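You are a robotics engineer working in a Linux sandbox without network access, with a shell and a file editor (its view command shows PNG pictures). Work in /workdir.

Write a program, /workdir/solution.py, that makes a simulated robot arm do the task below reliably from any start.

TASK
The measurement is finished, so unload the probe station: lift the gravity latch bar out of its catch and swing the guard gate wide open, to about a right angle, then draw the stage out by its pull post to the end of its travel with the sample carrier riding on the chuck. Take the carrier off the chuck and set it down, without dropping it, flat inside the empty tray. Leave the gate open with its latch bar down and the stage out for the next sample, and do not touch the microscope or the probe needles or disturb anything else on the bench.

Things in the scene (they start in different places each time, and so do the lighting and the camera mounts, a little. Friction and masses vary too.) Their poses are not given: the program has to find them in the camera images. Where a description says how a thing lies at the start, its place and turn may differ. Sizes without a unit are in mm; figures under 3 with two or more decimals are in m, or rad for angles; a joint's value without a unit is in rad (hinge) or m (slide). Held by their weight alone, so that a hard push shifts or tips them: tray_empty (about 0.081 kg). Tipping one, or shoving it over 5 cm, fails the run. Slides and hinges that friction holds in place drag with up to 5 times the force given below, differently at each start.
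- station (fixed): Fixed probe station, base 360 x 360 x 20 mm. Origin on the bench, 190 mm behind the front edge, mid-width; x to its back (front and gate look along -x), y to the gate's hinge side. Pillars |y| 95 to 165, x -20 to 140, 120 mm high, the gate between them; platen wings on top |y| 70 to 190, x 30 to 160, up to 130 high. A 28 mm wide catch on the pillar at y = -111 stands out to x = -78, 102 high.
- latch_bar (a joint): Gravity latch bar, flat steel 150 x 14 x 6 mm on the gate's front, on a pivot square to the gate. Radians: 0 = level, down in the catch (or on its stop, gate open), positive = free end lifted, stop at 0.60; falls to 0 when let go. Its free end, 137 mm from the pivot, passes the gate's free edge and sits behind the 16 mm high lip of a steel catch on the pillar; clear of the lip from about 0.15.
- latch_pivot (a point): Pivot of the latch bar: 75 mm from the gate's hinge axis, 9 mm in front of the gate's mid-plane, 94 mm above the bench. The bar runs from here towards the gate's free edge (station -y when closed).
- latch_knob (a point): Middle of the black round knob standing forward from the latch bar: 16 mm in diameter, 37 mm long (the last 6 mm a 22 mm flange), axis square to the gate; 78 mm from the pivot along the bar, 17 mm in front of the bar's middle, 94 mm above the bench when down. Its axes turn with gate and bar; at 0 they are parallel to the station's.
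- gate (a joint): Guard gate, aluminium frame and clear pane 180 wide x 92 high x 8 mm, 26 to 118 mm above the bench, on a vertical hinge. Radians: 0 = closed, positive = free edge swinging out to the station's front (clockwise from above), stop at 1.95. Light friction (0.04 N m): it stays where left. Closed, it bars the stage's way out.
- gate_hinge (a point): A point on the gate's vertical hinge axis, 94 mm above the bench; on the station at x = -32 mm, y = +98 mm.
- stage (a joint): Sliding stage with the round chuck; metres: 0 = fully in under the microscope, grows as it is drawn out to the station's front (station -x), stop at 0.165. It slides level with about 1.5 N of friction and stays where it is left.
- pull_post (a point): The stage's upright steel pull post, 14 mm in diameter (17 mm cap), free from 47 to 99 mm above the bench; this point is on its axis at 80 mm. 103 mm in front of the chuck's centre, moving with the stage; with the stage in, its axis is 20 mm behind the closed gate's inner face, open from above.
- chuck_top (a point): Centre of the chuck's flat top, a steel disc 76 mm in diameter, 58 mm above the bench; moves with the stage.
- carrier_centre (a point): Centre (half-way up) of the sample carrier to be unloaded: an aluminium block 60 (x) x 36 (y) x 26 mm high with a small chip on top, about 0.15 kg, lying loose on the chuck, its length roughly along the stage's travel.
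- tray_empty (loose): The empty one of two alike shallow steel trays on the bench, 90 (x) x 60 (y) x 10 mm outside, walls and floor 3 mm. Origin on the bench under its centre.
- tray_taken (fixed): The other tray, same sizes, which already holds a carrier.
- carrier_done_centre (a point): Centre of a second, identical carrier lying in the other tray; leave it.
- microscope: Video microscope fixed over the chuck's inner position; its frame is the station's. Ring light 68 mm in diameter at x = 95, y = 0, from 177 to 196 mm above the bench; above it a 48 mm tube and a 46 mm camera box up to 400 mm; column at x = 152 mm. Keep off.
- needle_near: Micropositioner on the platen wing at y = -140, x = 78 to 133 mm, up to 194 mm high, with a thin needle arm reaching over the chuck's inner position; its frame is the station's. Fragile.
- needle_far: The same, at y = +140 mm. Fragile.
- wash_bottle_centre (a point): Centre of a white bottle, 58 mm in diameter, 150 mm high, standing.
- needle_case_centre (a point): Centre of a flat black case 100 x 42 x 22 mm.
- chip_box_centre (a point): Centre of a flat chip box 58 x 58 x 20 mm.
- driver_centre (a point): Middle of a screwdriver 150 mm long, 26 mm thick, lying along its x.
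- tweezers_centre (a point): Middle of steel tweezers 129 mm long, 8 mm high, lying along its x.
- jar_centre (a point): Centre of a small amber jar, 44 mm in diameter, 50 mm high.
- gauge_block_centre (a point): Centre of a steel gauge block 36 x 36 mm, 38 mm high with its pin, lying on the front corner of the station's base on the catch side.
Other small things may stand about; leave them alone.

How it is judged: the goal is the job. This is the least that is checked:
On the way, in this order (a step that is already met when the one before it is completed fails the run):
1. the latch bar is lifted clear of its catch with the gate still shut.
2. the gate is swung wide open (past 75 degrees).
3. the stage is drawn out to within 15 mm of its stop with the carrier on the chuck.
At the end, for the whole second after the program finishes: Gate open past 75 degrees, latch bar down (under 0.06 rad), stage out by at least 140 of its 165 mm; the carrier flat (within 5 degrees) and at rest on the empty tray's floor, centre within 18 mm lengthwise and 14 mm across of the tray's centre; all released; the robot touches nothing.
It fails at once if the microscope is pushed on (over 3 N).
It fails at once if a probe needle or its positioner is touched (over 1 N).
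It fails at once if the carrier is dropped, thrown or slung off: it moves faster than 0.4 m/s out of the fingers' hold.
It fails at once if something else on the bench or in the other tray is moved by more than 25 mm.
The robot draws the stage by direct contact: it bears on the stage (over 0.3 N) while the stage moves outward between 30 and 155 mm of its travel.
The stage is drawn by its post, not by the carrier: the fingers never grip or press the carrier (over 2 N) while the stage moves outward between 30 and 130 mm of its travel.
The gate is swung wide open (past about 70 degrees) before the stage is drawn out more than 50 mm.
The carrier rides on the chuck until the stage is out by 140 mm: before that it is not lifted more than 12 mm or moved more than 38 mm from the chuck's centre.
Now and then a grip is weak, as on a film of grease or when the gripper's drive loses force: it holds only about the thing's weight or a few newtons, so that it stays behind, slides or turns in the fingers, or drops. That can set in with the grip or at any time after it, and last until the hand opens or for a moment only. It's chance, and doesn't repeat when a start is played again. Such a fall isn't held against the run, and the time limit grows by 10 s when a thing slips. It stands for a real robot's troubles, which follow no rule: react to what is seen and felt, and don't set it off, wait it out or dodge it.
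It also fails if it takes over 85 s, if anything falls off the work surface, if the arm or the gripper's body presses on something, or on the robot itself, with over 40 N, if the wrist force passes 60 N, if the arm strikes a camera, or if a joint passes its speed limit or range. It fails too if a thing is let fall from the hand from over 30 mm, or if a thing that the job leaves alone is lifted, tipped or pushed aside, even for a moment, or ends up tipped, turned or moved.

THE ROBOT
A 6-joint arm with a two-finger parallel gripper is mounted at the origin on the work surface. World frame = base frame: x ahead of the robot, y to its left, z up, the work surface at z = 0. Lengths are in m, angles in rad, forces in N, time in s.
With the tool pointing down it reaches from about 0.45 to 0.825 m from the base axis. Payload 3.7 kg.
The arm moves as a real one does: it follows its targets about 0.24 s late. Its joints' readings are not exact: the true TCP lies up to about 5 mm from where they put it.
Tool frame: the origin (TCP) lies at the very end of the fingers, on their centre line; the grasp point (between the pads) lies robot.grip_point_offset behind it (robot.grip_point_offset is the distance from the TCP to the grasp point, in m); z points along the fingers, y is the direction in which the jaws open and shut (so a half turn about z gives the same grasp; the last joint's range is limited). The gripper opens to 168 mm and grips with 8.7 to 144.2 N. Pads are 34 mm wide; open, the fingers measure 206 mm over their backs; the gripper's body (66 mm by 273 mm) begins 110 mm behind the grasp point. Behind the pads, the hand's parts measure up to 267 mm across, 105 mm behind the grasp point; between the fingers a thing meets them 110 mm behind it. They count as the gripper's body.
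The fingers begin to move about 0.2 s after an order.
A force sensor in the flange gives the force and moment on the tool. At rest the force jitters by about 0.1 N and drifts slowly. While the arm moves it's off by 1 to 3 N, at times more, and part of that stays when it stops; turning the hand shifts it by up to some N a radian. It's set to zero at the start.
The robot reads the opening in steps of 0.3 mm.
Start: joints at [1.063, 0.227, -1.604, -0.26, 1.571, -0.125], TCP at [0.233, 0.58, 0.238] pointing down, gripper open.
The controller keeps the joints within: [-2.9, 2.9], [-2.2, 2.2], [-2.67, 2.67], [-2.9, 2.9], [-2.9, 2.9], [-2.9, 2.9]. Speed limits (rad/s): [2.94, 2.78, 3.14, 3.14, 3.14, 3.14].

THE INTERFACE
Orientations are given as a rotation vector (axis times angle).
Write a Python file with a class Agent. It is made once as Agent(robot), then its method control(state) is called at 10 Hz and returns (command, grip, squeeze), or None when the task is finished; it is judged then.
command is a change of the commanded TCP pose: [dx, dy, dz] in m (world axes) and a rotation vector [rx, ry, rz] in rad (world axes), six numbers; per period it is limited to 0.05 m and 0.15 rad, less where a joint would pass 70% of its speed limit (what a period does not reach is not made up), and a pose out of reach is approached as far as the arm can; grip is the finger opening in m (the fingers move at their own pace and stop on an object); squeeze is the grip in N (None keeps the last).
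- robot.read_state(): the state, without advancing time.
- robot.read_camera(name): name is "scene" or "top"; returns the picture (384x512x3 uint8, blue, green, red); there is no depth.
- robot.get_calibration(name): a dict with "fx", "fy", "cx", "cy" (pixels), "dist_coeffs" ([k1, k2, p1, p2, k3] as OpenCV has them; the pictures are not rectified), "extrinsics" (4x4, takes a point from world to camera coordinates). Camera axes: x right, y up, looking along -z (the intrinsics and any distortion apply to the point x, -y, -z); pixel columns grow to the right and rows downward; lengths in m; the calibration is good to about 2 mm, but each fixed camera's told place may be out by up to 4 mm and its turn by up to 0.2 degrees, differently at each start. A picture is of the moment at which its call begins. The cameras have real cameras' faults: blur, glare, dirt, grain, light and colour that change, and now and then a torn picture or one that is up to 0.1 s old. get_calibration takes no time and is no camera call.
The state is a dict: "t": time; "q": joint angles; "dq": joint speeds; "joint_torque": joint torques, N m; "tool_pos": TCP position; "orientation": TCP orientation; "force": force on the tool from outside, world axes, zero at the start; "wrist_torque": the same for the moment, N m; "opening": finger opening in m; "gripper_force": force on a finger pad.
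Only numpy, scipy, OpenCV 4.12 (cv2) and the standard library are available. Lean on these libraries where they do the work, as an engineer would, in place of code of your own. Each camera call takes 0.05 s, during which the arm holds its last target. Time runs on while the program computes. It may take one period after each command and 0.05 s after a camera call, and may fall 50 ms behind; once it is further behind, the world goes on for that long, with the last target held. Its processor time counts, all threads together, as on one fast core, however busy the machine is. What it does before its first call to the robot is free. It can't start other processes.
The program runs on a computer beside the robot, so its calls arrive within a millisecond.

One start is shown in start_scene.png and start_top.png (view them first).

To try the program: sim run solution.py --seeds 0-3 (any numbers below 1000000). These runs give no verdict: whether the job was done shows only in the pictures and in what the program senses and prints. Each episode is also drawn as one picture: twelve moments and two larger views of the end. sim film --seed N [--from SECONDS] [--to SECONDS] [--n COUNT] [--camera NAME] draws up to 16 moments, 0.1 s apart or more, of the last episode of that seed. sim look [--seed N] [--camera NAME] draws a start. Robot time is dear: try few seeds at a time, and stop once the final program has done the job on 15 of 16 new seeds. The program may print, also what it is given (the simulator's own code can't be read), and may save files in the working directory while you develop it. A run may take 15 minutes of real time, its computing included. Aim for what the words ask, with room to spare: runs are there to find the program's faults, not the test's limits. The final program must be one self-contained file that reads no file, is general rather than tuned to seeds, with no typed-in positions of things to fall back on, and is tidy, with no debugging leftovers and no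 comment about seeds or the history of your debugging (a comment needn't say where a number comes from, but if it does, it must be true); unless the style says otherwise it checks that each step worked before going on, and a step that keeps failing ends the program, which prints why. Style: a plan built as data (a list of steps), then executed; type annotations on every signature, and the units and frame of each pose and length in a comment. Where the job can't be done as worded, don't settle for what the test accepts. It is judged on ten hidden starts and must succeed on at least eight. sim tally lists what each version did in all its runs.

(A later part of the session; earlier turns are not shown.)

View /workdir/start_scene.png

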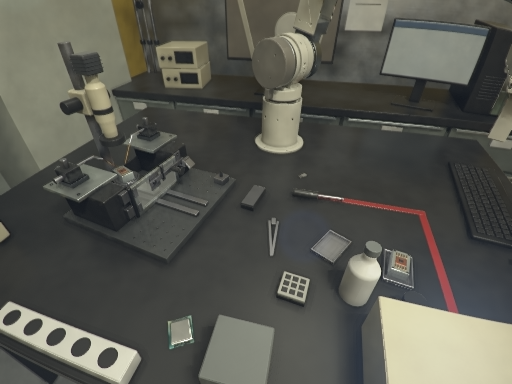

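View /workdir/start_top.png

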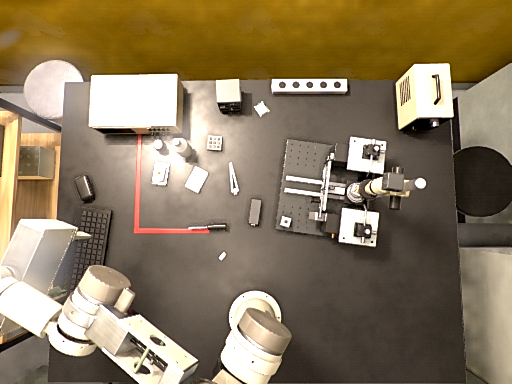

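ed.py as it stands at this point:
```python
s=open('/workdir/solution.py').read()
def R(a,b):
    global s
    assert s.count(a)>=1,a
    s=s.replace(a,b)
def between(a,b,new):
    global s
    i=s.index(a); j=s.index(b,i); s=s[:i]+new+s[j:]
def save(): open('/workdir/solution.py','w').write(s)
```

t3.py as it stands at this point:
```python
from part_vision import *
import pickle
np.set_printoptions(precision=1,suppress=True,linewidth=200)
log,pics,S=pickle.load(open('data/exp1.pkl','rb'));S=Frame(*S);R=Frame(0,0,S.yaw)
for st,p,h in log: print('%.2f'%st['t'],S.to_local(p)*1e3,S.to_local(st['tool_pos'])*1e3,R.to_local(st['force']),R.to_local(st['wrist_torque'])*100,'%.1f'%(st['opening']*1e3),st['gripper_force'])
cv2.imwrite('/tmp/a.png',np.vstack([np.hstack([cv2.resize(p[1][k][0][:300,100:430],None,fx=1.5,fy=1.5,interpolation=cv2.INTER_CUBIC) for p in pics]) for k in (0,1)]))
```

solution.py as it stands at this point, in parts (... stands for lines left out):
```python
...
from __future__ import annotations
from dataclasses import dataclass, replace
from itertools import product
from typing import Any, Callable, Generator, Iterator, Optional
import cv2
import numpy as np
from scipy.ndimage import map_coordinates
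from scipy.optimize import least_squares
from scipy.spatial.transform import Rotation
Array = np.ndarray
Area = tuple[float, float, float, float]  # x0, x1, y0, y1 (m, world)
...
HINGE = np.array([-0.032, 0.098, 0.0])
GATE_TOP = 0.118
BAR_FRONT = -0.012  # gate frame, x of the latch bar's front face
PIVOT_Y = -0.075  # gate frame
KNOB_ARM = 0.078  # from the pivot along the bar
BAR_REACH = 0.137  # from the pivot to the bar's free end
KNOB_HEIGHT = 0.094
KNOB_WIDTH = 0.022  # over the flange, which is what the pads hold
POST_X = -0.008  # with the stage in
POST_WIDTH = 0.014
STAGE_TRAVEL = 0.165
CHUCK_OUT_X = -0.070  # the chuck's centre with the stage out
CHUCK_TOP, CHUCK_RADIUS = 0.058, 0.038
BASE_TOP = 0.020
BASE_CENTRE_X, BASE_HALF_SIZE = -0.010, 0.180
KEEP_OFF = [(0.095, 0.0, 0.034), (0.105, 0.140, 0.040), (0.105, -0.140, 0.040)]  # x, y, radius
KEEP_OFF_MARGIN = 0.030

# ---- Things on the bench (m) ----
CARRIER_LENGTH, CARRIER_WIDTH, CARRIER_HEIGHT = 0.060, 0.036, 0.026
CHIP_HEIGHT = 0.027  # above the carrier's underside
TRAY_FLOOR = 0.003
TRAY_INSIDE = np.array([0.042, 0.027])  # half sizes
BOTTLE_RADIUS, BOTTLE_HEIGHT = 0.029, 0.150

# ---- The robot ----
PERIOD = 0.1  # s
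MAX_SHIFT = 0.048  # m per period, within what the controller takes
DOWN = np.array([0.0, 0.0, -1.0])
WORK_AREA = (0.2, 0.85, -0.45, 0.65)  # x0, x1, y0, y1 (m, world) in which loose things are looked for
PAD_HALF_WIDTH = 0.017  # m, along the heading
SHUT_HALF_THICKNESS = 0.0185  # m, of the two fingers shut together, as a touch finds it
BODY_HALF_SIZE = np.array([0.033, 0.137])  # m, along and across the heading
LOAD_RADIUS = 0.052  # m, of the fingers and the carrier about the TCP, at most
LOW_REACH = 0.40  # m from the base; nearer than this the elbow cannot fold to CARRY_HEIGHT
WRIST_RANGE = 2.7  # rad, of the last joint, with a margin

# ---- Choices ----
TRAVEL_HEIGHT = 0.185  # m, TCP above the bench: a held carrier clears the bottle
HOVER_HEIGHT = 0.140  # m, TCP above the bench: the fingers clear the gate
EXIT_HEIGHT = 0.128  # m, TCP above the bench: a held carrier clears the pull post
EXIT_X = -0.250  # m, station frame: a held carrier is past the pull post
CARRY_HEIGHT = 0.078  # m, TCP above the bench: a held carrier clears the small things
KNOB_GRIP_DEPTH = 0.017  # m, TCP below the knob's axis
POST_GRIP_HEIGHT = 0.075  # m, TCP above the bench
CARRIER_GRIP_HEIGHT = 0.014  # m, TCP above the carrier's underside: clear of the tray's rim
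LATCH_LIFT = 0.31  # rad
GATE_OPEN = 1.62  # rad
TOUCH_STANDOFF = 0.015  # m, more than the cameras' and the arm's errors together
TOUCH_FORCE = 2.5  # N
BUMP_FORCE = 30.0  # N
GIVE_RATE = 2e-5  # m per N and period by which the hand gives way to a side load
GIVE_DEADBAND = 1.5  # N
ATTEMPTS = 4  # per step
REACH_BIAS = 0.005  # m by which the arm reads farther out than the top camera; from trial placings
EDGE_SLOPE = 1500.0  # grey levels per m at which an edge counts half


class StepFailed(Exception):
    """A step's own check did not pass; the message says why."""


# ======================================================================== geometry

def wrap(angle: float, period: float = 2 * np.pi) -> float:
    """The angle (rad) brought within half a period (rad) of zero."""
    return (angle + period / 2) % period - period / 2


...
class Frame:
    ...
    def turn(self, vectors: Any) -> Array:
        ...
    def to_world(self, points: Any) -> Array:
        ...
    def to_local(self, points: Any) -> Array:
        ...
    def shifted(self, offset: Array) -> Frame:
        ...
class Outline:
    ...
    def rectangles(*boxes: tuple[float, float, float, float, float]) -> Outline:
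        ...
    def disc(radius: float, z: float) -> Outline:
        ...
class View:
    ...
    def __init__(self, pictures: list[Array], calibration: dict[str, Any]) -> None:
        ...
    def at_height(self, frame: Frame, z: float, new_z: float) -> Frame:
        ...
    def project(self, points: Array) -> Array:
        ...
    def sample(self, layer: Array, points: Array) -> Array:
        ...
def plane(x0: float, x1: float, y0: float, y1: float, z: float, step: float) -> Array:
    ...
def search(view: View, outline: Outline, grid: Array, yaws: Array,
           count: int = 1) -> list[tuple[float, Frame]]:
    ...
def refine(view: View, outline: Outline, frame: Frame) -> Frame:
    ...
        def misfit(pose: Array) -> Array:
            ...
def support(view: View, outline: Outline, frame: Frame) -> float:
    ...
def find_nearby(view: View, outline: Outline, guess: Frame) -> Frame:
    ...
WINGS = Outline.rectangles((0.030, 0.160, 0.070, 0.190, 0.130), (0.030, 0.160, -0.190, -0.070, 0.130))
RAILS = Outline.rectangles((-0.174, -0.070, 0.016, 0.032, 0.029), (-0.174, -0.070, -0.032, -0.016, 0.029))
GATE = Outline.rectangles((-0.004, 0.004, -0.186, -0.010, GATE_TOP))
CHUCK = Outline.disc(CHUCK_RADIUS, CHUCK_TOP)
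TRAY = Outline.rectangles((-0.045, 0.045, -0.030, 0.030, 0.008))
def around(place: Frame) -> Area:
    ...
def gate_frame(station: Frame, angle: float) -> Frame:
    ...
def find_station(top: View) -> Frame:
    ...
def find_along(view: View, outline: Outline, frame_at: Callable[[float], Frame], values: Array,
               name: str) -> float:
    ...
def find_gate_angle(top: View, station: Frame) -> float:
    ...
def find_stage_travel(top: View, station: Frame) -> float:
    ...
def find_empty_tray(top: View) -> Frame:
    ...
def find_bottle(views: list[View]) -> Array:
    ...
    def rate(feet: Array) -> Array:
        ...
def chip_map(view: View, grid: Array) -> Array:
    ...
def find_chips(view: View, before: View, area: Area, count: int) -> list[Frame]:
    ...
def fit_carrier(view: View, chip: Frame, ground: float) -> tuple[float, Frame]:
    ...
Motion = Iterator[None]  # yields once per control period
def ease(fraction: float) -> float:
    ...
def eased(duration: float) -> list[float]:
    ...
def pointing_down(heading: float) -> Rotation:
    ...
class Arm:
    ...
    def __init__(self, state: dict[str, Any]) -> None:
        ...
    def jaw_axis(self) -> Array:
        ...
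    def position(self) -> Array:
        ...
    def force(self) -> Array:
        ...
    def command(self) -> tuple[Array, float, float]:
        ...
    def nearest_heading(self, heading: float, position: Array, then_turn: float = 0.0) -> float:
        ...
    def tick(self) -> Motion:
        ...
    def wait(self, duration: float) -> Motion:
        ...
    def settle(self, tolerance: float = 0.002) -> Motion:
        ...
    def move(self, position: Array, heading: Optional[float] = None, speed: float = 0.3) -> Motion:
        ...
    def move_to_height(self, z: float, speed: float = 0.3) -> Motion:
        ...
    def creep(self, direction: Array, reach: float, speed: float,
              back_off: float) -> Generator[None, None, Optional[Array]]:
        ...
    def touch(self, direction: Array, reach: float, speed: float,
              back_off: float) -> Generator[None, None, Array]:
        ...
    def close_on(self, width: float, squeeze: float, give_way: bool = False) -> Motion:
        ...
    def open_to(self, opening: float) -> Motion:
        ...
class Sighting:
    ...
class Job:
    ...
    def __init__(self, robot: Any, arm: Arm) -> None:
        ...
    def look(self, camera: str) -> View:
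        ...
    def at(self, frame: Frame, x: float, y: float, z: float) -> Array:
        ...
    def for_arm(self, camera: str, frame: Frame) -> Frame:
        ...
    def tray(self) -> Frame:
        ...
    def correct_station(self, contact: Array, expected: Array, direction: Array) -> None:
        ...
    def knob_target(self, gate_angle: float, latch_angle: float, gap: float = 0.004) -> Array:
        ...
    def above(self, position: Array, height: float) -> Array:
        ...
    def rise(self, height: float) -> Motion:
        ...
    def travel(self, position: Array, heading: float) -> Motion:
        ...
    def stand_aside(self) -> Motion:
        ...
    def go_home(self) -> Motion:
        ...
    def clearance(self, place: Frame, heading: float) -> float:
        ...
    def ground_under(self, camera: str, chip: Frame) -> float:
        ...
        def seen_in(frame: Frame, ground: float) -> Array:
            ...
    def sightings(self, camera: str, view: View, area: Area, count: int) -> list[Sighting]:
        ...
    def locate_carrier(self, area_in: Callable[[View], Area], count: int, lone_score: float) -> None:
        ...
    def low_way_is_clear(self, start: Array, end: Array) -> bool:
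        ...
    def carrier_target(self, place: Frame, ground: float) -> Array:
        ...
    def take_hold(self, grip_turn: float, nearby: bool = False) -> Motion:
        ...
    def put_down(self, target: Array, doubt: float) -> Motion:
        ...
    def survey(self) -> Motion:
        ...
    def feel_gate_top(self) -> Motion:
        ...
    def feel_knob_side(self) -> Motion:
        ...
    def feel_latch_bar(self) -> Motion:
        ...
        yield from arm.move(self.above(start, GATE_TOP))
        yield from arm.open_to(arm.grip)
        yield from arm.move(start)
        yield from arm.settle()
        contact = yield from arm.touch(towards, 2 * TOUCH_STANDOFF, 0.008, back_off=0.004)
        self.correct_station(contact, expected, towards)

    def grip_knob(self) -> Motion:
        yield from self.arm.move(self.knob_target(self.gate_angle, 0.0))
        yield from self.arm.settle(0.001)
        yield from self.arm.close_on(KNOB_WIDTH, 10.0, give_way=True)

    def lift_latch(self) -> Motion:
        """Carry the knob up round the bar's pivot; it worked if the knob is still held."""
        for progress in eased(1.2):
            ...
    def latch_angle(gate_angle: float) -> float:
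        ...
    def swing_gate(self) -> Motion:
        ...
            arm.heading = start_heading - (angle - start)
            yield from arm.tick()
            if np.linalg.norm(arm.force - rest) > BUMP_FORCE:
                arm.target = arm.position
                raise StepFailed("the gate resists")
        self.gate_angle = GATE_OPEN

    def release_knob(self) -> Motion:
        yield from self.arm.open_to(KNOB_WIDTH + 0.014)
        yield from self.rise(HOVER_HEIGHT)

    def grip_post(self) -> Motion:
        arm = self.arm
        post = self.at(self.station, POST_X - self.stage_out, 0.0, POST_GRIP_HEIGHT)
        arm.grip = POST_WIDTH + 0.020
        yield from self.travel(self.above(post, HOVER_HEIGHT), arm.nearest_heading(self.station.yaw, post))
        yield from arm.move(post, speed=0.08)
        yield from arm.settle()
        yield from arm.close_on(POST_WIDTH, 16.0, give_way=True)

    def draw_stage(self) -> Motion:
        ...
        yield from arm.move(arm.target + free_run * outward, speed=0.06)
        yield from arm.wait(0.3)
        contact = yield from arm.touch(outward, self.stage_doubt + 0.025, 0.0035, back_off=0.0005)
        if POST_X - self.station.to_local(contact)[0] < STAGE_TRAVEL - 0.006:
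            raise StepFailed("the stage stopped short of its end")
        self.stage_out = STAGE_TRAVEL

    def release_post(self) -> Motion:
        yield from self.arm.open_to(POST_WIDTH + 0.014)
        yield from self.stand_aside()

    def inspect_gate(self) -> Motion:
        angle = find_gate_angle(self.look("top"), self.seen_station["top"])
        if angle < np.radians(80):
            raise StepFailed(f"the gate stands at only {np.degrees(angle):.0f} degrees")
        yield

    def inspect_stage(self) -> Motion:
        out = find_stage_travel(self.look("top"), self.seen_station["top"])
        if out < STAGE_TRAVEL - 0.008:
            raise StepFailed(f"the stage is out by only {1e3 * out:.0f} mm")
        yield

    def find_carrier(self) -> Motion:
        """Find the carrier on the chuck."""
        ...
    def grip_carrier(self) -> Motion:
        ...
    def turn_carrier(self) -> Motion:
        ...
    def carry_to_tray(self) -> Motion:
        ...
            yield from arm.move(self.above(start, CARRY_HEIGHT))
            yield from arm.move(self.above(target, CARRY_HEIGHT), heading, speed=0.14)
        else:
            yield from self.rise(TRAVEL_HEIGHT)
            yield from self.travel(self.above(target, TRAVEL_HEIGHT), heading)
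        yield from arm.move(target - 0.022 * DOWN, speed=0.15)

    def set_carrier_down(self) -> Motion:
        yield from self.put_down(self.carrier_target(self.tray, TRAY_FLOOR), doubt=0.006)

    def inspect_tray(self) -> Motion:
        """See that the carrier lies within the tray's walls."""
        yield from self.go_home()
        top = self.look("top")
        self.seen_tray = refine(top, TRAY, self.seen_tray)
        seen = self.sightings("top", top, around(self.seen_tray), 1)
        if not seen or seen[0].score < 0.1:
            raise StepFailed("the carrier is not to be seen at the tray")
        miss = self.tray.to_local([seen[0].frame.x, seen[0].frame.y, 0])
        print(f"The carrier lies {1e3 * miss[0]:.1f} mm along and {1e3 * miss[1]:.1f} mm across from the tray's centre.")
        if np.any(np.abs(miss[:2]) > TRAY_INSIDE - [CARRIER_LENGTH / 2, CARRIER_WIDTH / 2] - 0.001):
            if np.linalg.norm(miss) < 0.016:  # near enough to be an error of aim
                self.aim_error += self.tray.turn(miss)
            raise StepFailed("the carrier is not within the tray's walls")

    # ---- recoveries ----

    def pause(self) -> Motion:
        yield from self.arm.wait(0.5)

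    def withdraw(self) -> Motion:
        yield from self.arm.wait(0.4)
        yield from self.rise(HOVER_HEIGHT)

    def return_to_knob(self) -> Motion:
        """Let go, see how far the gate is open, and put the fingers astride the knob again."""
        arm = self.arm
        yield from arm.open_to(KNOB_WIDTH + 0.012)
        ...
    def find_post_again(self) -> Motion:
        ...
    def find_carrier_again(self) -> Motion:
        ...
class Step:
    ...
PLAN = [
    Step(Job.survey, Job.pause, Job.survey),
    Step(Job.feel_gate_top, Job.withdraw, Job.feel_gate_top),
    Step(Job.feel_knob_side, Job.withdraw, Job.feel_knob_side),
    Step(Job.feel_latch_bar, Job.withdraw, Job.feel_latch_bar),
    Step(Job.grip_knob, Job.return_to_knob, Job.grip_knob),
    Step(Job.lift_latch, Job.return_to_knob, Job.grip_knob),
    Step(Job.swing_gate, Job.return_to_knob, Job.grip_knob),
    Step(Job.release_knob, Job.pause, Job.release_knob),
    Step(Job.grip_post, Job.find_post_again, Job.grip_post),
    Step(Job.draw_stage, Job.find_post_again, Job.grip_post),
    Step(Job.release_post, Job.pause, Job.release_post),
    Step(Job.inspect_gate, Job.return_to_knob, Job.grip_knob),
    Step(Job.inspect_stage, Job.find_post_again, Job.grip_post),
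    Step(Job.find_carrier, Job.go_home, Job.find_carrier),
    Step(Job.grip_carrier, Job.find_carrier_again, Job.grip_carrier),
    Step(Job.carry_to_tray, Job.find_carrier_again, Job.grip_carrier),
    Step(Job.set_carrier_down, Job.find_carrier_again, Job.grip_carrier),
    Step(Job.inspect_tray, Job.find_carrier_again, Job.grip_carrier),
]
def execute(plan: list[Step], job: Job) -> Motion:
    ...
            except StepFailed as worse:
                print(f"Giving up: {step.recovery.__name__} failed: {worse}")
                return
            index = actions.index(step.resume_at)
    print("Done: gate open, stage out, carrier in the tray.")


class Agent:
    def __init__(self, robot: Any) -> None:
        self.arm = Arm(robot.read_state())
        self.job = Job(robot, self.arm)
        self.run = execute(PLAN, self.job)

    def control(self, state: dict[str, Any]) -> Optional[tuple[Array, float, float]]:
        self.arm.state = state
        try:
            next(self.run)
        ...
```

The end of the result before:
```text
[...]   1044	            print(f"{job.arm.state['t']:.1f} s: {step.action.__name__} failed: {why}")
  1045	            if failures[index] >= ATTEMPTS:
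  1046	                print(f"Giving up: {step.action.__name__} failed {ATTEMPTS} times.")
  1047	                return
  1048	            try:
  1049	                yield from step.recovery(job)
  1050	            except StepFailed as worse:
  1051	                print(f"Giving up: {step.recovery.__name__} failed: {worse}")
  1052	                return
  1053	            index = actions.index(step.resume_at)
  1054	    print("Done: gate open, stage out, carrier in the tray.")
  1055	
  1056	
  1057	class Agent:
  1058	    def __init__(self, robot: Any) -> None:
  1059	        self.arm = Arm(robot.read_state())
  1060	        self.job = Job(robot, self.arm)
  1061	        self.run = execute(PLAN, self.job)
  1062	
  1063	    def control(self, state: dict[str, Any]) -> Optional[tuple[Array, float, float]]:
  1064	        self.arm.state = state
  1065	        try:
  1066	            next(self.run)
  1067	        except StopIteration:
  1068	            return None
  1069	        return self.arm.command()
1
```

```bash
cd /workdir; sed -n 272,560p solution.py
```

```bash
cd /workdir; sed -n 561,802p solution.py; awk 'length>120{print NR}' solution.py
```

```text
    return place.x - 0.05, place.x + 0.05, place.y - 0.05, place.y + 0.05


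def gate_frame(station: Frame, angle: float) -> Frame:
    """The gate's frame (world) when it is open by the angle (rad)."""
    x, y, _ = station.to_world(HINGE)
    return Frame(x, y, station.yaw - angle)


def find_station(top: View) -> Frame:
    """The station's frame (world, as the top camera has it)."""
    score, frame = search(top, WINGS, plane(0.1, 1.0, -0.8, 0.8, 0.130, 0.008),
                          np.radians(np.arange(-180, 0, 3)))[0]
    frame = refine(top, WINGS, frame)
    # The wings look the same from behind; the rails tell the front.
    x, y, _ = frame.to_world([0.190, 0, 0])
    frame = max(frame, Frame(x, y, frame.yaw + np.pi), key=lambda f: support(top, RAILS, f))
    if score < 0.4 or support(top, WINGS, frame) < 0.5:
        raise StepFailed("the station is not to be seen")
    return frame


def find_along(view: View, outline: Outline, frame_at: Callable[[float], Frame], values: Array,
               name: str) -> float:
    """The value of a joint (rad or m) at which its part's outline is seen; frame_at gives the
    part's frame (world) for a value."""
    scores = np.array([support(view, outline, frame_at(value)) for value in values])
    if scores.max() < 0.3:
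        raise StepFailed(f"the {name} is not to be seen")
    near = (np.abs(np.arange(len(values)) - scores.argmax()) < 8) & (scores > 0.7 * scores.max())
    return float(np.average(values[near], weights=scores[near]))


def find_gate_angle(top: View, station: Frame) -> float:
    """How far (rad) the gate is open; the station's frame (world) is as that camera has it."""
    return find_along(top, GATE, lambda angle: gate_frame(station, angle), np.arange(0, 1.96, 0.005), "gate")


def find_stage_travel(top: View, station: Frame) -> float:
    """How far (m) the stage is out; the station's frame (world) is as that camera has it."""
    return find_along(top, CHUCK, lambda out: station.shifted(station.turn([CHUCK_OUT_X + STAGE_TRAVEL - out, 0, 0])),
                      np.arange(-0.010, STAGE_TRAVEL + 0.010, 0.001), "chuck")


def find_empty_tray(top: View) -> Frame:
    """The empty tray's frame (world, as the top camera has it): tray-shaped, and plain inside."""
    blue = cv2.GaussianBlur(top.image[..., 0], (0, 0), 0.7)  # a carrier's orange chip is dark in it
    rated = []
    for score, frame in search(top, TRAY, plane(*WORK_AREA, 0.008, 0.004),
                               np.radians(np.arange(-90, 90, 5)), count=5):
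        frame = refine(top, TRAY, frame)
        inside = top.sample(blue, frame.to_world(plane(-0.030, 0.030, -0.016, 0.016, 0.02, 0.002)))
        if np.hypot(frame.x, frame.y) < 0.825:  # within the arm's reach
            rated.append((score - 0.5 * (1 - inside.min() / np.percentile(inside, 75)), frame))
    rating, frame = max(rated, key=lambda pair: pair[0], default=(0.0, None))
    if rating < 0.55:
        raise StepFailed("no empty tray is to be seen")
    return frame


def find_bottle(views: list[View]) -> Array:
    """The foot (m, world) of the bottle: where all the views show its two sides and its cap."""
    def rate(feet: Array) -> Array:
        total = np.zeros(len(feet))
        for view in views:
            ahead = (feet - view.centre) * [1, 1, 0]
            ahead /= np.linalg.norm(ahead, axis=1, keepdims=True)
            aside = np.cross(ahead, [0, 0, 1])
            sides = [(z, BOTTLE_RADIUS, a) for z in (0.01, 0.035, 0.06, 0.085) for a in (-np.pi / 2, np.pi / 2)]
            foot = [(0.003, BOTTLE_RADIUS, a) for a in (2.4, np.pi, -2.4)]
            cap = [(BOTTLE_HEIGHT, 0.014, a) for a in (-1.4, -0.7, 0.0, 0.7, 1.4)]
            smooth = cv2.GaussianBlur(view.grey, (0, 0), 0.7)
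            for part in (sides + foot, cap):
                z, radius, angle = (np.array(column)[None, :, None] for column in zip(*part))
                outward = np.cos(angle) * ahead[:, None] + np.sin(angle) * aside[:, None]
                inner, outer = (view.sample(smooth, feet[:, None] + z * [0, 0, 1] + (radius + d) * outward)
                                for d in (-0.005, 0.005))
                step = (inner - outer) / (np.abs(inner - outer) + 0.01 * EDGE_SLOPE)
                total += np.abs(step.sum(axis=1))
        return total

    feet = plane(*WORK_AREA, 0.0, 0.006).reshape(-1, 3)
    return feet[rate(feet).argmax()]


def chip_map(view: View, grid: Array) -> Array:
    """How much (grey levels) each point of a 2 mm grid (m, world) looks like a carrier's chip:
    an orange spot set in white."""
    blue, _, red = cv2.split(cv2.GaussianBlur(view.sample(view.image, grid), (0, 0), 1.5))
    square = np.ones((15, 15), np.uint8)
    return np.minimum(cv2.morphologyEx(blue, cv2.MORPH_BLACKHAT, square),
                      cv2.morphologyEx(red - blue, cv2.MORPH_TOPHAT, square))


def find_chips(view: View, before: View, area: Area, count: int) -> list[Frame]:
    """Places (world) of the clearest chips that the same camera did not show before, taking
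    them to be on a carrier that stands on the bench."""
    grid = plane(*area, CHIP_HEIGHT, 0.002)
    spots = chip_map(view, grid)
    spots[cv2.dilate(chip_map(before, grid), np.ones((5, 5), np.uint8)) > 0.6 * spots] = 0
    found = []
    for _ in range(count):
        _, peak, _, (col, row) = cv2.minMaxLoc(spots)
        if peak < 12:  # grey levels
            break
        window = np.s_[max(row - 8, 0):row + 9, max(col - 8, 0):col + 9]
        weights = np.maximum(spots[window] - 0.4 * peak, 0)
        x, y, _ = np.tensordot(weights, grid[window], 2) / weights.sum()
        found.append(Frame(x, y, 0.0))
        cv2.circle(spots, (col, row), 15, 0.0, -1)
    return found


def fit_carrier(view: View, chip: Frame, ground: float) -> tuple[float, Frame]:
    """Score (-1..1) and frame (world) of the carrier under a chip from find_chips, if the
    carrier stands at the height ground (m)."""
    place = view.at_height(chip, CHIP_HEIGHT, ground + CHIP_HEIGHT)
    face = Outline.rectangles((-CARRIER_LENGTH / 2, CARRIER_LENGTH / 2, -CARRIER_WIDTH / 2, CARRIER_WIDTH / 2,
                               ground + CARRIER_HEIGHT))
    yaws = np.radians(np.arange(-90, 90, 2))
    scores = np.array([support(view, face, Frame(place.x, place.y, yaw)) for yaw in yaws])
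    weights = np.maximum(scores - scores.max() + 0.15, 0)
    yaw = np.angle(weights @ np.exp(2j * yaws)) / 2
    return float(scores.max()), Frame(place.x, place.y, float(yaw))


# ======================================================================== motion

Motion = Iterator[None]  # yields once per control period


def ease(fraction: float) -> float:
    """A smooth rise from 0 to 1 over fractions 0 to 1."""
    u = min(max(fraction, 0.0), 1.0)
    return u * u * (3 - 2 * u)


def eased(duration: float) -> list[float]:
    """The eased progress (0..1) at each period of a move of that duration (s)."""
    count = max(int(np.ceil(duration / PERIOD)), 2)
    return [ease((i + 1) / count) for i in range(count)]


def pointing_down(heading: float) -> Rotation:
    """The tool's orientation (world) for a heading (rad)."""
    return Rotation.from_euler("xz", [np.pi, heading])


class Arm:
    """Keeps the arm's targets and turns them into commands. Positions are the TCP's, in m,
    world, as the arm's readings have them; headings are in rad."""

    def __init__(self, state: dict[str, Any]) -> None:
        self.state = state
        self.grip: float = state["opening"]  # m
        self.squeeze = 15.0  # N
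        self.held_width: Optional[float] = None  # m, of the thing that should be in the fingers
        self.rest_force: Optional[Array] = None  # N, world; set while the hand gives way
        self.give = 0.0  # m, how far it has given way along the jaws
        self.sent_turn = Rotation.from_rotvec(state["orientation"])
        axis = self.sent_turn.apply([1, 0, 0])
        self.heading = float(np.arctan2(axis[1], axis[0]))
        self.target = self.sent = self.position

    @property
    def jaw_axis(self) -> Array:
        return Frame(0, 0, self.heading).turn([0, 1, 0])

    @property
    def position(self) -> Array:
        return np.array(self.state["tool_pos"])

    @property
    def force(self) -> Array:
        return np.array(self.state["force"])

    def command(self) -> tuple[Array, float, float]:
        """The change from the last commanded pose to the target, the grip and the squeeze."""
        if self.rest_force is not None:
            load = (self.force - self.rest_force) @ self.jaw_axis
            self.give += GIVE_RATE * (load - np.clip(load, -GIVE_DEADBAND, GIVE_DEADBAND))
        position, turn = self.target + self.give * self.jaw_axis, pointing_down(self.heading)
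        shift = position - self.sent
        shift *= MAX_SHIFT / max(np.linalg.norm(shift), MAX_SHIFT)
        change = np.r_[shift, (turn * self.sent_turn.inv()).as_rotvec()]
        self.sent, self.sent_turn = self.sent + shift, turn
        return change, self.grip, self.squeeze

    def nearest_heading(self, heading: float, position: Array, then_turn: float = 0.0) -> float:
        """Of the headings half a turn apart, the nearest that the wrist can take at the
        position, also after a further turn (rad)."""
        swing = np.arctan2(position[1], position[0]) - np.arctan2(self.target[1], self.target[0])
        nearest = wrap(heading - self.heading, np.pi)
        for turn in sorted((nearest - np.pi, nearest, nearest + np.pi), key=abs):
            wrist = self.state["q"][5] + swing - turn
            if max(abs(wrist), abs(wrist - then_turn)) < WRIST_RANGE:
                return self.heading + turn
        raise StepFailed("the wrist cannot turn to the grip")

    def tick(self) -> Motion:
        """One period; fails if the thing that should be in the fingers has left them."""
        yield
        if self.held_width is not None and self.state["opening"] < self.held_width - 0.005:
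            self.held_width = None
            raise StepFailed("it slipped out of the fingers")

    def wait(self, duration: float) -> Motion:
        """Hold the targets for a duration (s)."""
        for _ in range(round(duration / PERIOD)):
            yield from self.tick()

    def settle(self, tolerance: float = 0.002) -> Motion:
        """Wait until the arm is within a tolerance (m) of its target."""
        for _ in range(15):
            yield from self.tick()
            if np.linalg.norm(self.position - self.target) < tolerance and np.abs(self.state["dq"]).max() < 0.05:
                return
        raise StepFailed("the arm does not reach its target")

    def move(self, position: Array, heading: Optional[float] = None, speed: float = 0.3) -> Motion:
        """Go in a straight line at a mean speed (m/s); fails if the hand bumps into something."""
        start, start_heading, rest = self.target, self.heading, self.force
        turn = 0.0 if heading is None else heading - start_heading
        distance = np.linalg.norm(position - start)
        for progress in eased(max(distance / speed, 2.4 * np.sqrt(distance), abs(turn) / 0.9)):
            self.target = start + progress * (position - start)
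            self.heading = start_heading + progress * turn
            yield from self.tick()
            if np.linalg.norm(self.force - rest) > BUMP_FORCE:
                self.target = self.position - 0.003 * (position - start) / max(distance, 1e-6)
                raise StepFailed("the hand bumped into something")

    def move_to_height(self, z: float, speed: float = 0.3) -> Motion:
        """Go straight up or down to a height (m) at a mean speed (m/s)."""
        yield from self.move(np.array([self.target[0], self.target[1], z]), speed=speed)

    def creep(self, direction: Array, reach: float, speed: float,
              back_off: float) -> Generator[None, None, Optional[Array]]:
        """Creep along a unit direction (world) at a speed (m/s) until something resists, then
        draw back by back_off (m). Returns the position of contact, or None if there is none
        within the reach (m)."""
        loads, end = [-self.force @ direction], self.target @ direction + reach
        for _ in range(int(reach / speed / PERIOD) + 10):
            self.target = self.target + min(speed * PERIOD, end - self.target @ direction) * direction
            yield from self.tick()
            limit = np.median(loads) + TOUCH_FORCE
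            loads.append(-self.force @ direction)
            empty_pads_feel_it = self.held_width is None and self.state["gripper_force"] > 0.4
            if loads[-1] > limit or empty_pads_feel_it:
                contact = self.position
                self.target = self.target + ((contact - self.target) @ direction - back_off) * direction
                yield from self.tick()
                # The arm lags its target, so a real contact lasts this period; a spike does not.
                if -self.force @ direction > limit or empty_pads_feel_it:
                    yield from self.tick()
                    return contact
        return None

    def touch(self, direction: Array, reach: float, speed: float,
              back_off: float) -> Generator[None, None, Array]:
        """As creep, but fails if nothing is felt."""
        contact = yield from self.creep(direction, reach, speed, back_off)
        if contact is None:
            raise StepFailed("nothing was felt where something should be")
        return contact

    def close_on(self, width: float, squeeze: float, give_way: bool = False) -> Motion:
        """Grip with a squeeze (N); fails unless the fingers stop at about the width (m).
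        For a thing that is fixed to the station, give way to its side load until letting go."""
        self.grip, self.squeeze = 0.0, squeeze
        self.rest_force = self.force if give_way else None
        yield from self.wait(0.3)
        for _ in range(20):
            before = self.state["opening"]
            yield from self.tick()
            if abs(self.state["opening"] - before) < 2e-4:
                break
        if abs(self.state["opening"] - width) > 0.004:
            raise StepFailed(f"the fingers stopped at {1e3 * self.state['opening']:.0f} mm, "
                             f"not {1e3 * width:.0f} mm")
        self.held_width = width

    def open_to(self, opening: float) -> Motion:
        """Let go, and wait until the fingers stand at the opening (m)."""
        self.grip, self.held_width = opening, None
        self.target, self.give, self.rest_force = self.target + self.give * self.jaw_axis, 0.0, None
        for _ in range(20):
            if abs(self.state["opening"] - opening) < 0.0015:
                return
```

```text
            yield
        raise StepFailed("the fingers do not open")


# ======================================================================== the job

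@dataclass(frozen=True)
class Sighting:
    """The carrier as seen: how sure (-1..1), its frame (world), the height it stands at (m)."""
    score: float
    frame: Frame
    ground: float


class Job:
    """What is known about the bench, and the steps that work on it. Frames kept here are in
    the world as the arm's readings have it, unless they are said to be a camera's."""

    def __init__(self, robot: Any, arm: Arm) -> None:
        self.robot, self.arm = robot, arm
        self.home, self.home_heading = arm.position, arm.heading  # m, rad; the bench is in view from here
        self.first_view: dict[str, View] = {}  # of each camera
        self.seen_station: dict[str, Frame] = {}  # as each camera has it
        self.station = self.seen_tray = Frame(0, 0, 0)  # set by survey; the tray as the top camera has it
        self.bottle = np.zeros(3)  # m, world; set by survey
        self.bench_z = 0.0  # m, what the arm reads with its TCP on the bench
        self.gate_angle = 0.0  # rad
        self.stage_out, self.stage_doubt = 0.0, 0.003  # m, and how far that may be off
        self.carrier = Sighting(-1.0, Frame(0, 0, 0), 0.0)  # set by find_carrier
        self.grip_turn = 0.0  # rad, heading less the carrier's yaw: 0 grips its width
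        self.aim_error = np.zeros(3)  # m, world, by which an earlier placing missed

    # ---- helpers ----

    def look(self, camera: str) -> View:
        return View([self.robot.read_camera(camera) for _ in range(5)], self.robot.get_calibration(camera))

    def at(self, frame: Frame, x: float, y: float, z: float) -> Array:
        """The TCP target (m, world) for a point (m) in a frame."""
        return frame.to_world([x, y, z + self.bench_z])

    def for_arm(self, camera: str, frame: Frame) -> Frame:
        """A frame as a camera has it, corrected by that camera's error at the knob, where the
        station was touched, and by the arm's outward bias from there to the frame."""
        seen = self.seen_station[camera]
        error = np.array([self.station.x - seen.x, self.station.y - seen.y])
        here, knob = np.array([frame.x, frame.y]), self.knob_target(0.0, 0.0)[:2]
        bias = REACH_BIAS * (here / np.linalg.norm(here) - knob / np.linalg.norm(knob))
        return frame.shifted(error + bias - self.aim_error[:2])

    @property
    def tray(self) -> Frame:
        return self.for_arm("top", self.seen_tray)

    def correct_station(self, contact: Array, expected: Array, direction: Array) -> None:
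        """Shift the station along a unit direction by the gap between where a touch was felt
        and where it was expected (m, world)."""
        error = (contact - expected) @ direction
        if abs(error) > TOUCH_STANDOFF:
            raise StepFailed(f"the touch came {1e3 * error:.0f} mm from where it was expected")
        self.station = self.station.shifted(error * direction)
        self.bench_z += error * direction[2]

    def knob_target(self, gate_angle: float, latch_angle: float, gap: float = 0.004) -> Array:
        """The TCP target (m, world) that holds the knob at the gate's and the bar's angles (rad),
        with a gap (m) between the pads' edges and the bar."""
        return self.at(gate_frame(self.station, gate_angle), BAR_FRONT - PAD_HALF_WIDTH - gap,
                       PIVOT_Y - KNOB_ARM * np.cos(latch_angle),
                       KNOB_HEIGHT + KNOB_ARM * np.sin(latch_angle) - KNOB_GRIP_DEPTH)

    def above(self, position: Array, height: float) -> Array:
        """The TCP target (m, world) at a height (m) above the bench, over the position."""
        return np.array([position[0], position[1], height + self.bench_z])

    def rise(self, height: float) -> Motion:
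        """Go straight up to a height (m) above the bench, if lower than that."""
        if self.arm.target[2] < height + self.bench_z - 0.001:
            yield from self.arm.move_to_height(height + self.bench_z)

    def travel(self, position: Array, heading: float) -> Motion:
        """Go to a position (m, world) and heading (rad) by way of the station's front, where
        the wide hand can turn without coming near the microscope."""
        here, there = self.station.to_local([self.arm.target, position])
        turning_x = -0.130
        if abs(heading - self.arm.heading) > 0.05:
            if here[0] > turning_x:
                yield from self.arm.move(self.station.to_world([turning_x, here[1], here[2]]))
            if there[0] > turning_x:
                yield from self.arm.move(self.station.to_world([turning_x, there[1], there[2]]), heading)
        yield from self.arm.move(position, heading)

    def stand_aside(self) -> Motion:
        """Take the arm out of the cameras' view of the station's front."""
        front = self.station.to_world([-0.070, 0, 0])
        bearing = np.arctan2(front[1], front[0]) + 0.6
        yield from self.rise(HOVER_HEIGHT + 0.04)
        yield from self.arm.move(np.array([0.55 * np.cos(bearing), 0.55 * np.sin(bearing), TRAVEL_HEIGHT]))
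        yield from self.arm.wait(0.3)

    def go_home(self) -> Motion:
        """Take the arm out of the cameras' view of the whole bench."""
        yield from self.rise(TRAVEL_HEIGHT)
        yield from self.travel(self.home, self.arm.nearest_heading(self.arm.heading, self.home))
        yield from self.arm.wait(0.2)

    def clearance(self, place: Frame, heading: float) -> float:
        """The room (m) between the hand's body, low over the place at a heading (rad), and the
        things that are tall enough to meet it."""
        tall = [(self.bottle, BOTTLE_RADIUS)]
        tall += [(self.station.to_world([x, y, 0]), r + KEEP_OFF_MARGIN) for x, y, r in KEEP_OFF]
        hand = Frame(place.x, place.y, heading)
        return min(np.linalg.norm(np.maximum(np.abs(hand.to_local(p)[:2]) - BODY_HALF_SIZE, 0)) - radius
                   for p, radius in tall)

    def ground_under(self, camera: str, chip: Frame) -> float:
        """The height (m) of what the carrier under a chip from find_chips stands on."""
        def seen_in(frame: Frame, ground: float) -> Array:
            place = self.first_view[camera].at_height(chip, CHIP_HEIGHT, ground + CHIP_HEIGHT)
            return frame.to_local([place.x, place.y, 0])[:2]

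        station = self.seen_station[camera]
        if np.linalg.norm(seen_in(station, CHUCK_TOP) - [CHUCK_OUT_X, 0]) < CHUCK_RADIUS:
            return CHUCK_TOP
        if np.all(np.abs(seen_in(station, BASE_TOP) - [BASE_CENTRE_X, 0]) < BASE_HALF_SIZE):
            return BASE_TOP
        return TRAY_FLOOR if np.all(np.abs(seen_in(self.seen_tray, TRAY_FLOOR)) < TRAY_INSIDE) else 0.0

    def sightings(self, camera: str, view: View, area: Area, count: int) -> list[Sighting]:
        """The carrier as it would lie under each of the few clearest new chips in an area."""
        found = []
        for chip in find_chips(view, self.first_view[camera], area, count):
            ground = self.ground_under(camera, chip)
            score, frame = fit_carrier(view, chip, ground)
            found.append(Sighting(score, self.for_arm(camera, frame), ground))
        return found

    def locate_carrier(self, area_in: Callable[[View], Area], count: int, lone_score: float) -> None:
        """Look for the carrier with both cameras, under the few clearest new chips in an area.
        What only one camera shows must reach lone_score. The top camera gives the truer place,
        but glare can hide the carrier's edges, and so its yaw, from it."""
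        views = {camera: self.look(camera) for camera in ("top", "scene")}
        top, scene = (self.sightings(camera, view, area_in(view), count) for camera, view in views.items())
        agreed = []
        for a, b in product(top, scene):
            clearer = a if a.score > b.score else b
            if np.hypot(a.frame.x - b.frame.x, a.frame.y - b.frame.y) < 0.025 and clearer.score > 0.4:
                agreed.append(Sighting(clearer.score, replace(a.frame, yaw=clearer.frame.yaw), a.ground))
        candidates = agreed or [s for s in top + scene if s.score > lone_score]
        if not candidates:
            raise StepFailed("the carrier is not to be seen lying chip up")
        self.carrier = max(candidates, key=lambda sighting: sighting.score)

    def low_way_is_clear(self, start: Array, end: Array) -> bool:
        """Whether the carrier can go straight from start to end (m, world) at CARRY_HEIGHT:
        in front of the station, within reach, and wide of the bottle and of the open gate."""
        way = np.linspace(start, end, 50) * [1, 1, 0]
        bar_end = gate_frame(self.station, self.gate_angle).to_world([BAR_FRONT, PIVOT_Y - BAR_REACH, 0])
        room = min(np.linalg.norm(way - self.bottle, axis=1).min() - BOTTLE_RADIUS,
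                   np.linalg.norm(way - bar_end, axis=1).min())
        return bool(room > LOAD_RADIUS + 0.015 and np.linalg.norm(way, axis=1).min() > LOW_REACH
                    and self.station.to_local(way)[:, 0].max() < EXIT_X + 0.005)

    def carrier_target(self, place: Frame, ground: float) -> Array:
        """The TCP target (m, world) that holds a carrier standing at a place and height (m)."""
        return self.at(place, 0.0, 0.0, ground + CARRIER_GRIP_HEIGHT)

    def take_hold(self, grip_turn: float, nearby: bool = False) -> Motion:
        """Grip the carrier where it lies, with the hand at grip_turn (rad) to its length.
        nearby: the hand is over it already and may turn where it is."""
        arm = self.arm
        width = CARRIER_WIDTH if grip_turn == 0 else CARRIER_LENGTH
        target = self.carrier_target(self.carrier.frame, self.carrier.ground)
        heading = arm.nearest_heading(self.carrier.frame.yaw + grip_turn, target)
        arm.grip = width + 0.022
        if nearby:
            yield from arm.move(self.above(target, arm.target[2] - self.bench_z), heading)
        else:
            yield from self.rise(HOVER_HEIGHT)
            yield from self.travel(self.above(target, arm.target[2] - self.bench_z), heading)
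        yield from arm.open_to(arm.grip)
        if self.carrier.ground == CHUCK_TOP:
            yield from arm.move(target, speed=0.1)
        else:  # other things may lie under the fingers
            yield from arm.move(target + [0, 0, 0.018], speed=0.15)
            yield from arm.settle()
            yield from arm.creep(DOWN, 0.018, 0.006, back_off=0.002)
        yield from arm.settle()
        yield from arm.close_on(width, 15.0)

    def put_down(self, target: Array, doubt: float) -> Motion:
        """Lower the held carrier until it stands, at a TCP target (m, world) whose height may be
        off by doubt (m), and let go."""
        yield from self.arm.move(target - doubt * DOWN, speed=0.03)
        yield from self.arm.wait(0.3)
        yield from self.arm.touch(DOWN, doubt + 0.014, 0.004, back_off=0.0003)
        yield from self.arm.open_to(self.arm.held_width + 0.010)

    # ---- steps ----

    def survey(self) -> Motion:
        """Find the station, the empty tray and the bottle."""
        top, scene = self.look("top"), self.look("scene")
        a = find_station(top)
        b = find_nearby(scene, WINGS, a)
        if abs(a.yaw - b.yaw) > 0.03:  # a poor fit in the oblique view
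            b = a
        self.seen_station = {"top": a, "scene": b}
        self.station = Frame((a.x + b.x) / 2, (a.y + b.y) / 2, 0.7 * a.yaw + 0.3 * b.yaw)
        self.seen_tray = find_empty_tray(top)
        self.bottle = find_bottle([top, scene])
        self.first_view = {"top": top, "scene": scene}
        yield

    def feel_gate_top(self) -> Motion:
        """Touch the top of the gate with the shut fingers: gives the true height."""
        arm = self.arm
        expected = self.at(self.station, HINGE[0], -0.040, GATE_TOP)
        arm.grip = 0.0
        yield from self.travel(self.above(expected, TRAVEL_HEIGHT),
                               arm.nearest_heading(self.station.yaw, expected, -GATE_OPEN))
        yield from arm.move(expected - 0.009 * DOWN)
        yield from arm.settle()
        contact = yield from arm.touch(DOWN, 0.020, 0.0035, back_off=0.006)
        self.correct_station(contact, expected, DOWN)

    def feel_knob_side(self) -> Motion:
        """Touch the side of the knob's flange: gives the station's true y."""
        arm, towards = self.arm, self.station.turn([0, -1, 0])
        y = HINGE[1] + PIVOT_Y - KNOB_ARM + KNOB_WIDTH / 2 + SHUT_HALF_THICKNESS
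        expected = self.at(self.station, -0.075, y, KNOB_HEIGHT - 0.010)
        start = expected - TOUCH_STANDOFF * towards
        yield from self.rise(GATE_TOP + 0.006)
        yield from arm.move(self.above(start, GATE_TOP + 0.008))
        yield from arm.move(start)
        yield from arm.settle()
        contact = yield from arm.touch(towards, 2 * TOUCH_STANDOFF, 0.009, back_off=0.004)
        self.correct_station(contact, expected, towards)

    def feel_latch_bar(self) -> Motion:
        """With the fingers astride the knob, touch the latch bar: gives the station's true x."""
        arm, towards = self.arm, self.station.turn([1, 0, 0])
        expected = self.knob_target(0.0, 0.0, gap=0.0)
957
```

```bash
cd /workdir; python3 - <<'E'
from ed import *
between("    def settle(","    def move(",'''    def settle(self) -> Motion:
        """Wait until the arm has come to rest at its target."""
        for _ in range(12):
            yield from self.tick()
            error = np.linalg.norm(self.position - self.target)  # m
            if error < 0.0018 and np.abs(self.state["dq"]).max() < 0.05:
                return
        if error > 0.004:
            raise StepFailed("the arm does not reach its target")

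''')
R("settle(0.001)","settle()")
between("    def move_to_height","    def creep(","")
R("self.arm.move_to_height(height + self.bench_z)","self.arm.move(self.above(self.arm.target, height))")
R("self.home, self.home_heading = arm.position, arm.heading  # m, rad; the bench","self.home = arm.position  # m, world; the bench")
R('''        print(f"The carrier lies {1e3 * miss[0]:.1f} mm along and {1e3 * miss[1]:.1f} mm across from the tray's centre.")''',
'''        print(f"The carrier is off the tray's centre by {1e3 * miss[0]:.1f} mm along, {1e3 * miss[1]:.1f} mm across.")''')
R("miss = self.tray.to_local([seen[0].frame.x, seen[0].frame.y, 0])","miss = self.tray.to_local([seen[0].frame.x, seen[0].frame.y, 0])  # m, tray frame")
R("KEEP_OFF = [","# The microscope's ring light and the two needle positioners, each as x, y, radius.\nKEEP_OFF = [")
R("-0.140, 0.040)]  # x, y, radius","-0.140, 0.040)]")
R("=== geometry","=== geometry and vision")
R("WORK_AREA = (0.2, 0.85, -0.45, 0.65)  # x0, x1, y0, y1 (m, world) in which loose things are looked for\n","")
R("TRAVEL_HEIGHT = 0.185","WORK_AREA = (0.2, 0.85, -0.45, 0.65)  # x0, x1, y0, y1 (m, world): where loose things are looked for\nTRAVEL_HEIGHT = 0.185")
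R("    def jaw_axis(self) -> Array:\n",'    def jaw_axis(self) -> Array:\n        """Unit vector (world) along which the jaws close."""\n')
R("    def position(self) -> Array:\n",'    def position(self) -> Array:\n        """The TCP as read (m, world)."""\n')
R("    def force(self) -> Array:\n",'    def force(self) -> Array:\n        """The force on the tool as read (N, world)."""\n')
R("    def tray(self) -> Frame:\n",'    def tray(self) -> Frame:\n        """The empty tray\'s frame (world)."""\n')
R("        turning_x = -0.130\n","        turning_x = -0.130  # m, station frame\n")
R("    def grip_knob(self) -> Motion:\n",'    def grip_knob(self) -> Motion:\n        """Grip lightly, so that the knob can turn in the pads as the bar rises."""\n')
R("    def release_knob(self) -> Motion:\n",'    def release_knob(self) -> Motion:\n        """Let the bar settle on its stop, and rise clear of the gate."""\n')
R("    def grip_post(self) -> Motion:\n",'    def grip_post(self) -> Motion:\n        """Grip the post from above, with the hand\'s narrow side to the microscope."""\n')
R("    def release_post(self) -> Motion:\n",'    def release_post(self) -> Motion:\n        """Let go, and clear the view for the inspections."""\n')
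R("    def inspect_gate(self) -> Motion:\n",'    def inspect_gate(self) -> Motion:\n        """See that the gate is wide open."""\n')
R("    def inspect_stage(self) -> Motion:\n",'    def inspect_stage(self) -> Motion:\n        """See that the stage is at the end of its travel."""\n')
R("    def set_carrier_down(self) -> Motion:\n",'    def set_carrier_down(self) -> Motion:\n        """Lower the carrier until the tray\'s floor is felt, and let go."""\n')
R("    def withdraw(self) -> Motion:\n",'    def withdraw(self) -> Motion:\n        """Rise clear of the gate."""\n')
R("class Agent:\n",'class Agent:\n    """Advances the plan by one period at each call."""\n\n')
R("LOW_REACH = 0.40  # m from the base; nearer than this the elbow cannot fold to CARRY_HEIGHT","LOW_REACH = 0.40  # m from the base; nearer than this, the elbow is close to its limit at CARRY_HEIGHT")
save()
E
awk 'length>120{print NR}' solution.py; sim run solution.py --seeds 2000-2003
cat > ends.py <<'E'
import cv2,sys,glob,os,numpy as np
o=[]
for s in sys.argv[1:]:
    a=cv2.imread(max(glob.glob(f'pics/film_*_{s}.png'),key=os.path.getmtime))[675:]
    r=np.hstack([cv2.resize(a[70:290,110:480],None,fx=1.3,fy=1.3,interpolation=cv2.INTER_CUBIC),cv2.resize(a[140:360,680:1130],None,fx=1.3,fy=1.3,interpolation=cv2.INTER_CUBIC)]); cv2.putText(r,s,(3,18),0,.6,(0,255,0),2); o.append(r)
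cv2.imwrite('/tmp/a.png',np.vstack(o))
E
python3 ends.py 2000 2001 2002 2003
```

View /tmp/a.png

```text
seed 2000: ran (54.43 s, 0.58 s of it while the program computed)
  peaks (forces smoothed over 0.04 s; joint_speed as a share of its limit): {'wrist_N': 14.59, 'joint_speed': 0.43}
  printed:
    The carrier is off the tray's centre by -2.3 mm along, 1.1 mm across.
    Done: gate open, stage out, carrier in the tray.
seed 2001: ran (56.26 s, 0.61 s of it while the program computed)
  peaks (forces smoothed over 0.04 s; joint_speed as a share of its limit): {'wrist_N': 23.27, 'joint_speed': 0.49}
  printed:
    The carrier is off the tray's centre by -0.5 mm along, 0.2 mm across.
    Done: gate open, stage out, carrier in the tray.
seed 2002: ran (53.69 s, 0.54 s of it while the program computed)
  peaks (forces smoothed over 0.04 s; joint_speed as a share of its limit): {'wrist_N': 16.31, 'joint_speed': 0.38}
  printed:
    The carrier is off the tray's centre by -4.6 mm along, 0.6 mm across.
    Done: gate open, stage out, carrier in the tray.
seed 2003: ran (54.19 s, 0.54 s of it while the program computed)
  peaks (forces smoothed over 0.04 s; joint_speed as a share of its limit): {'wrist_N': 20.71, 'joint_speed': 0.5}
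  printed:
    The carrier is off the tray's centre by 1.1 mm along, 0.9 mm across.
    Done: gate open, stage out, carrier in the tray.
seed 2000 drawn, picture: /workdir/pics/film_39_2000.png
seed 2001 drawn, picture: /workdir/pics/film_39_2001.png
seed 2002 drawn, picture: /workdir/pics/film_39_2002.png
seed 2003 drawn, picture: /workdir/pics/film_39_2003.png
4 run
```

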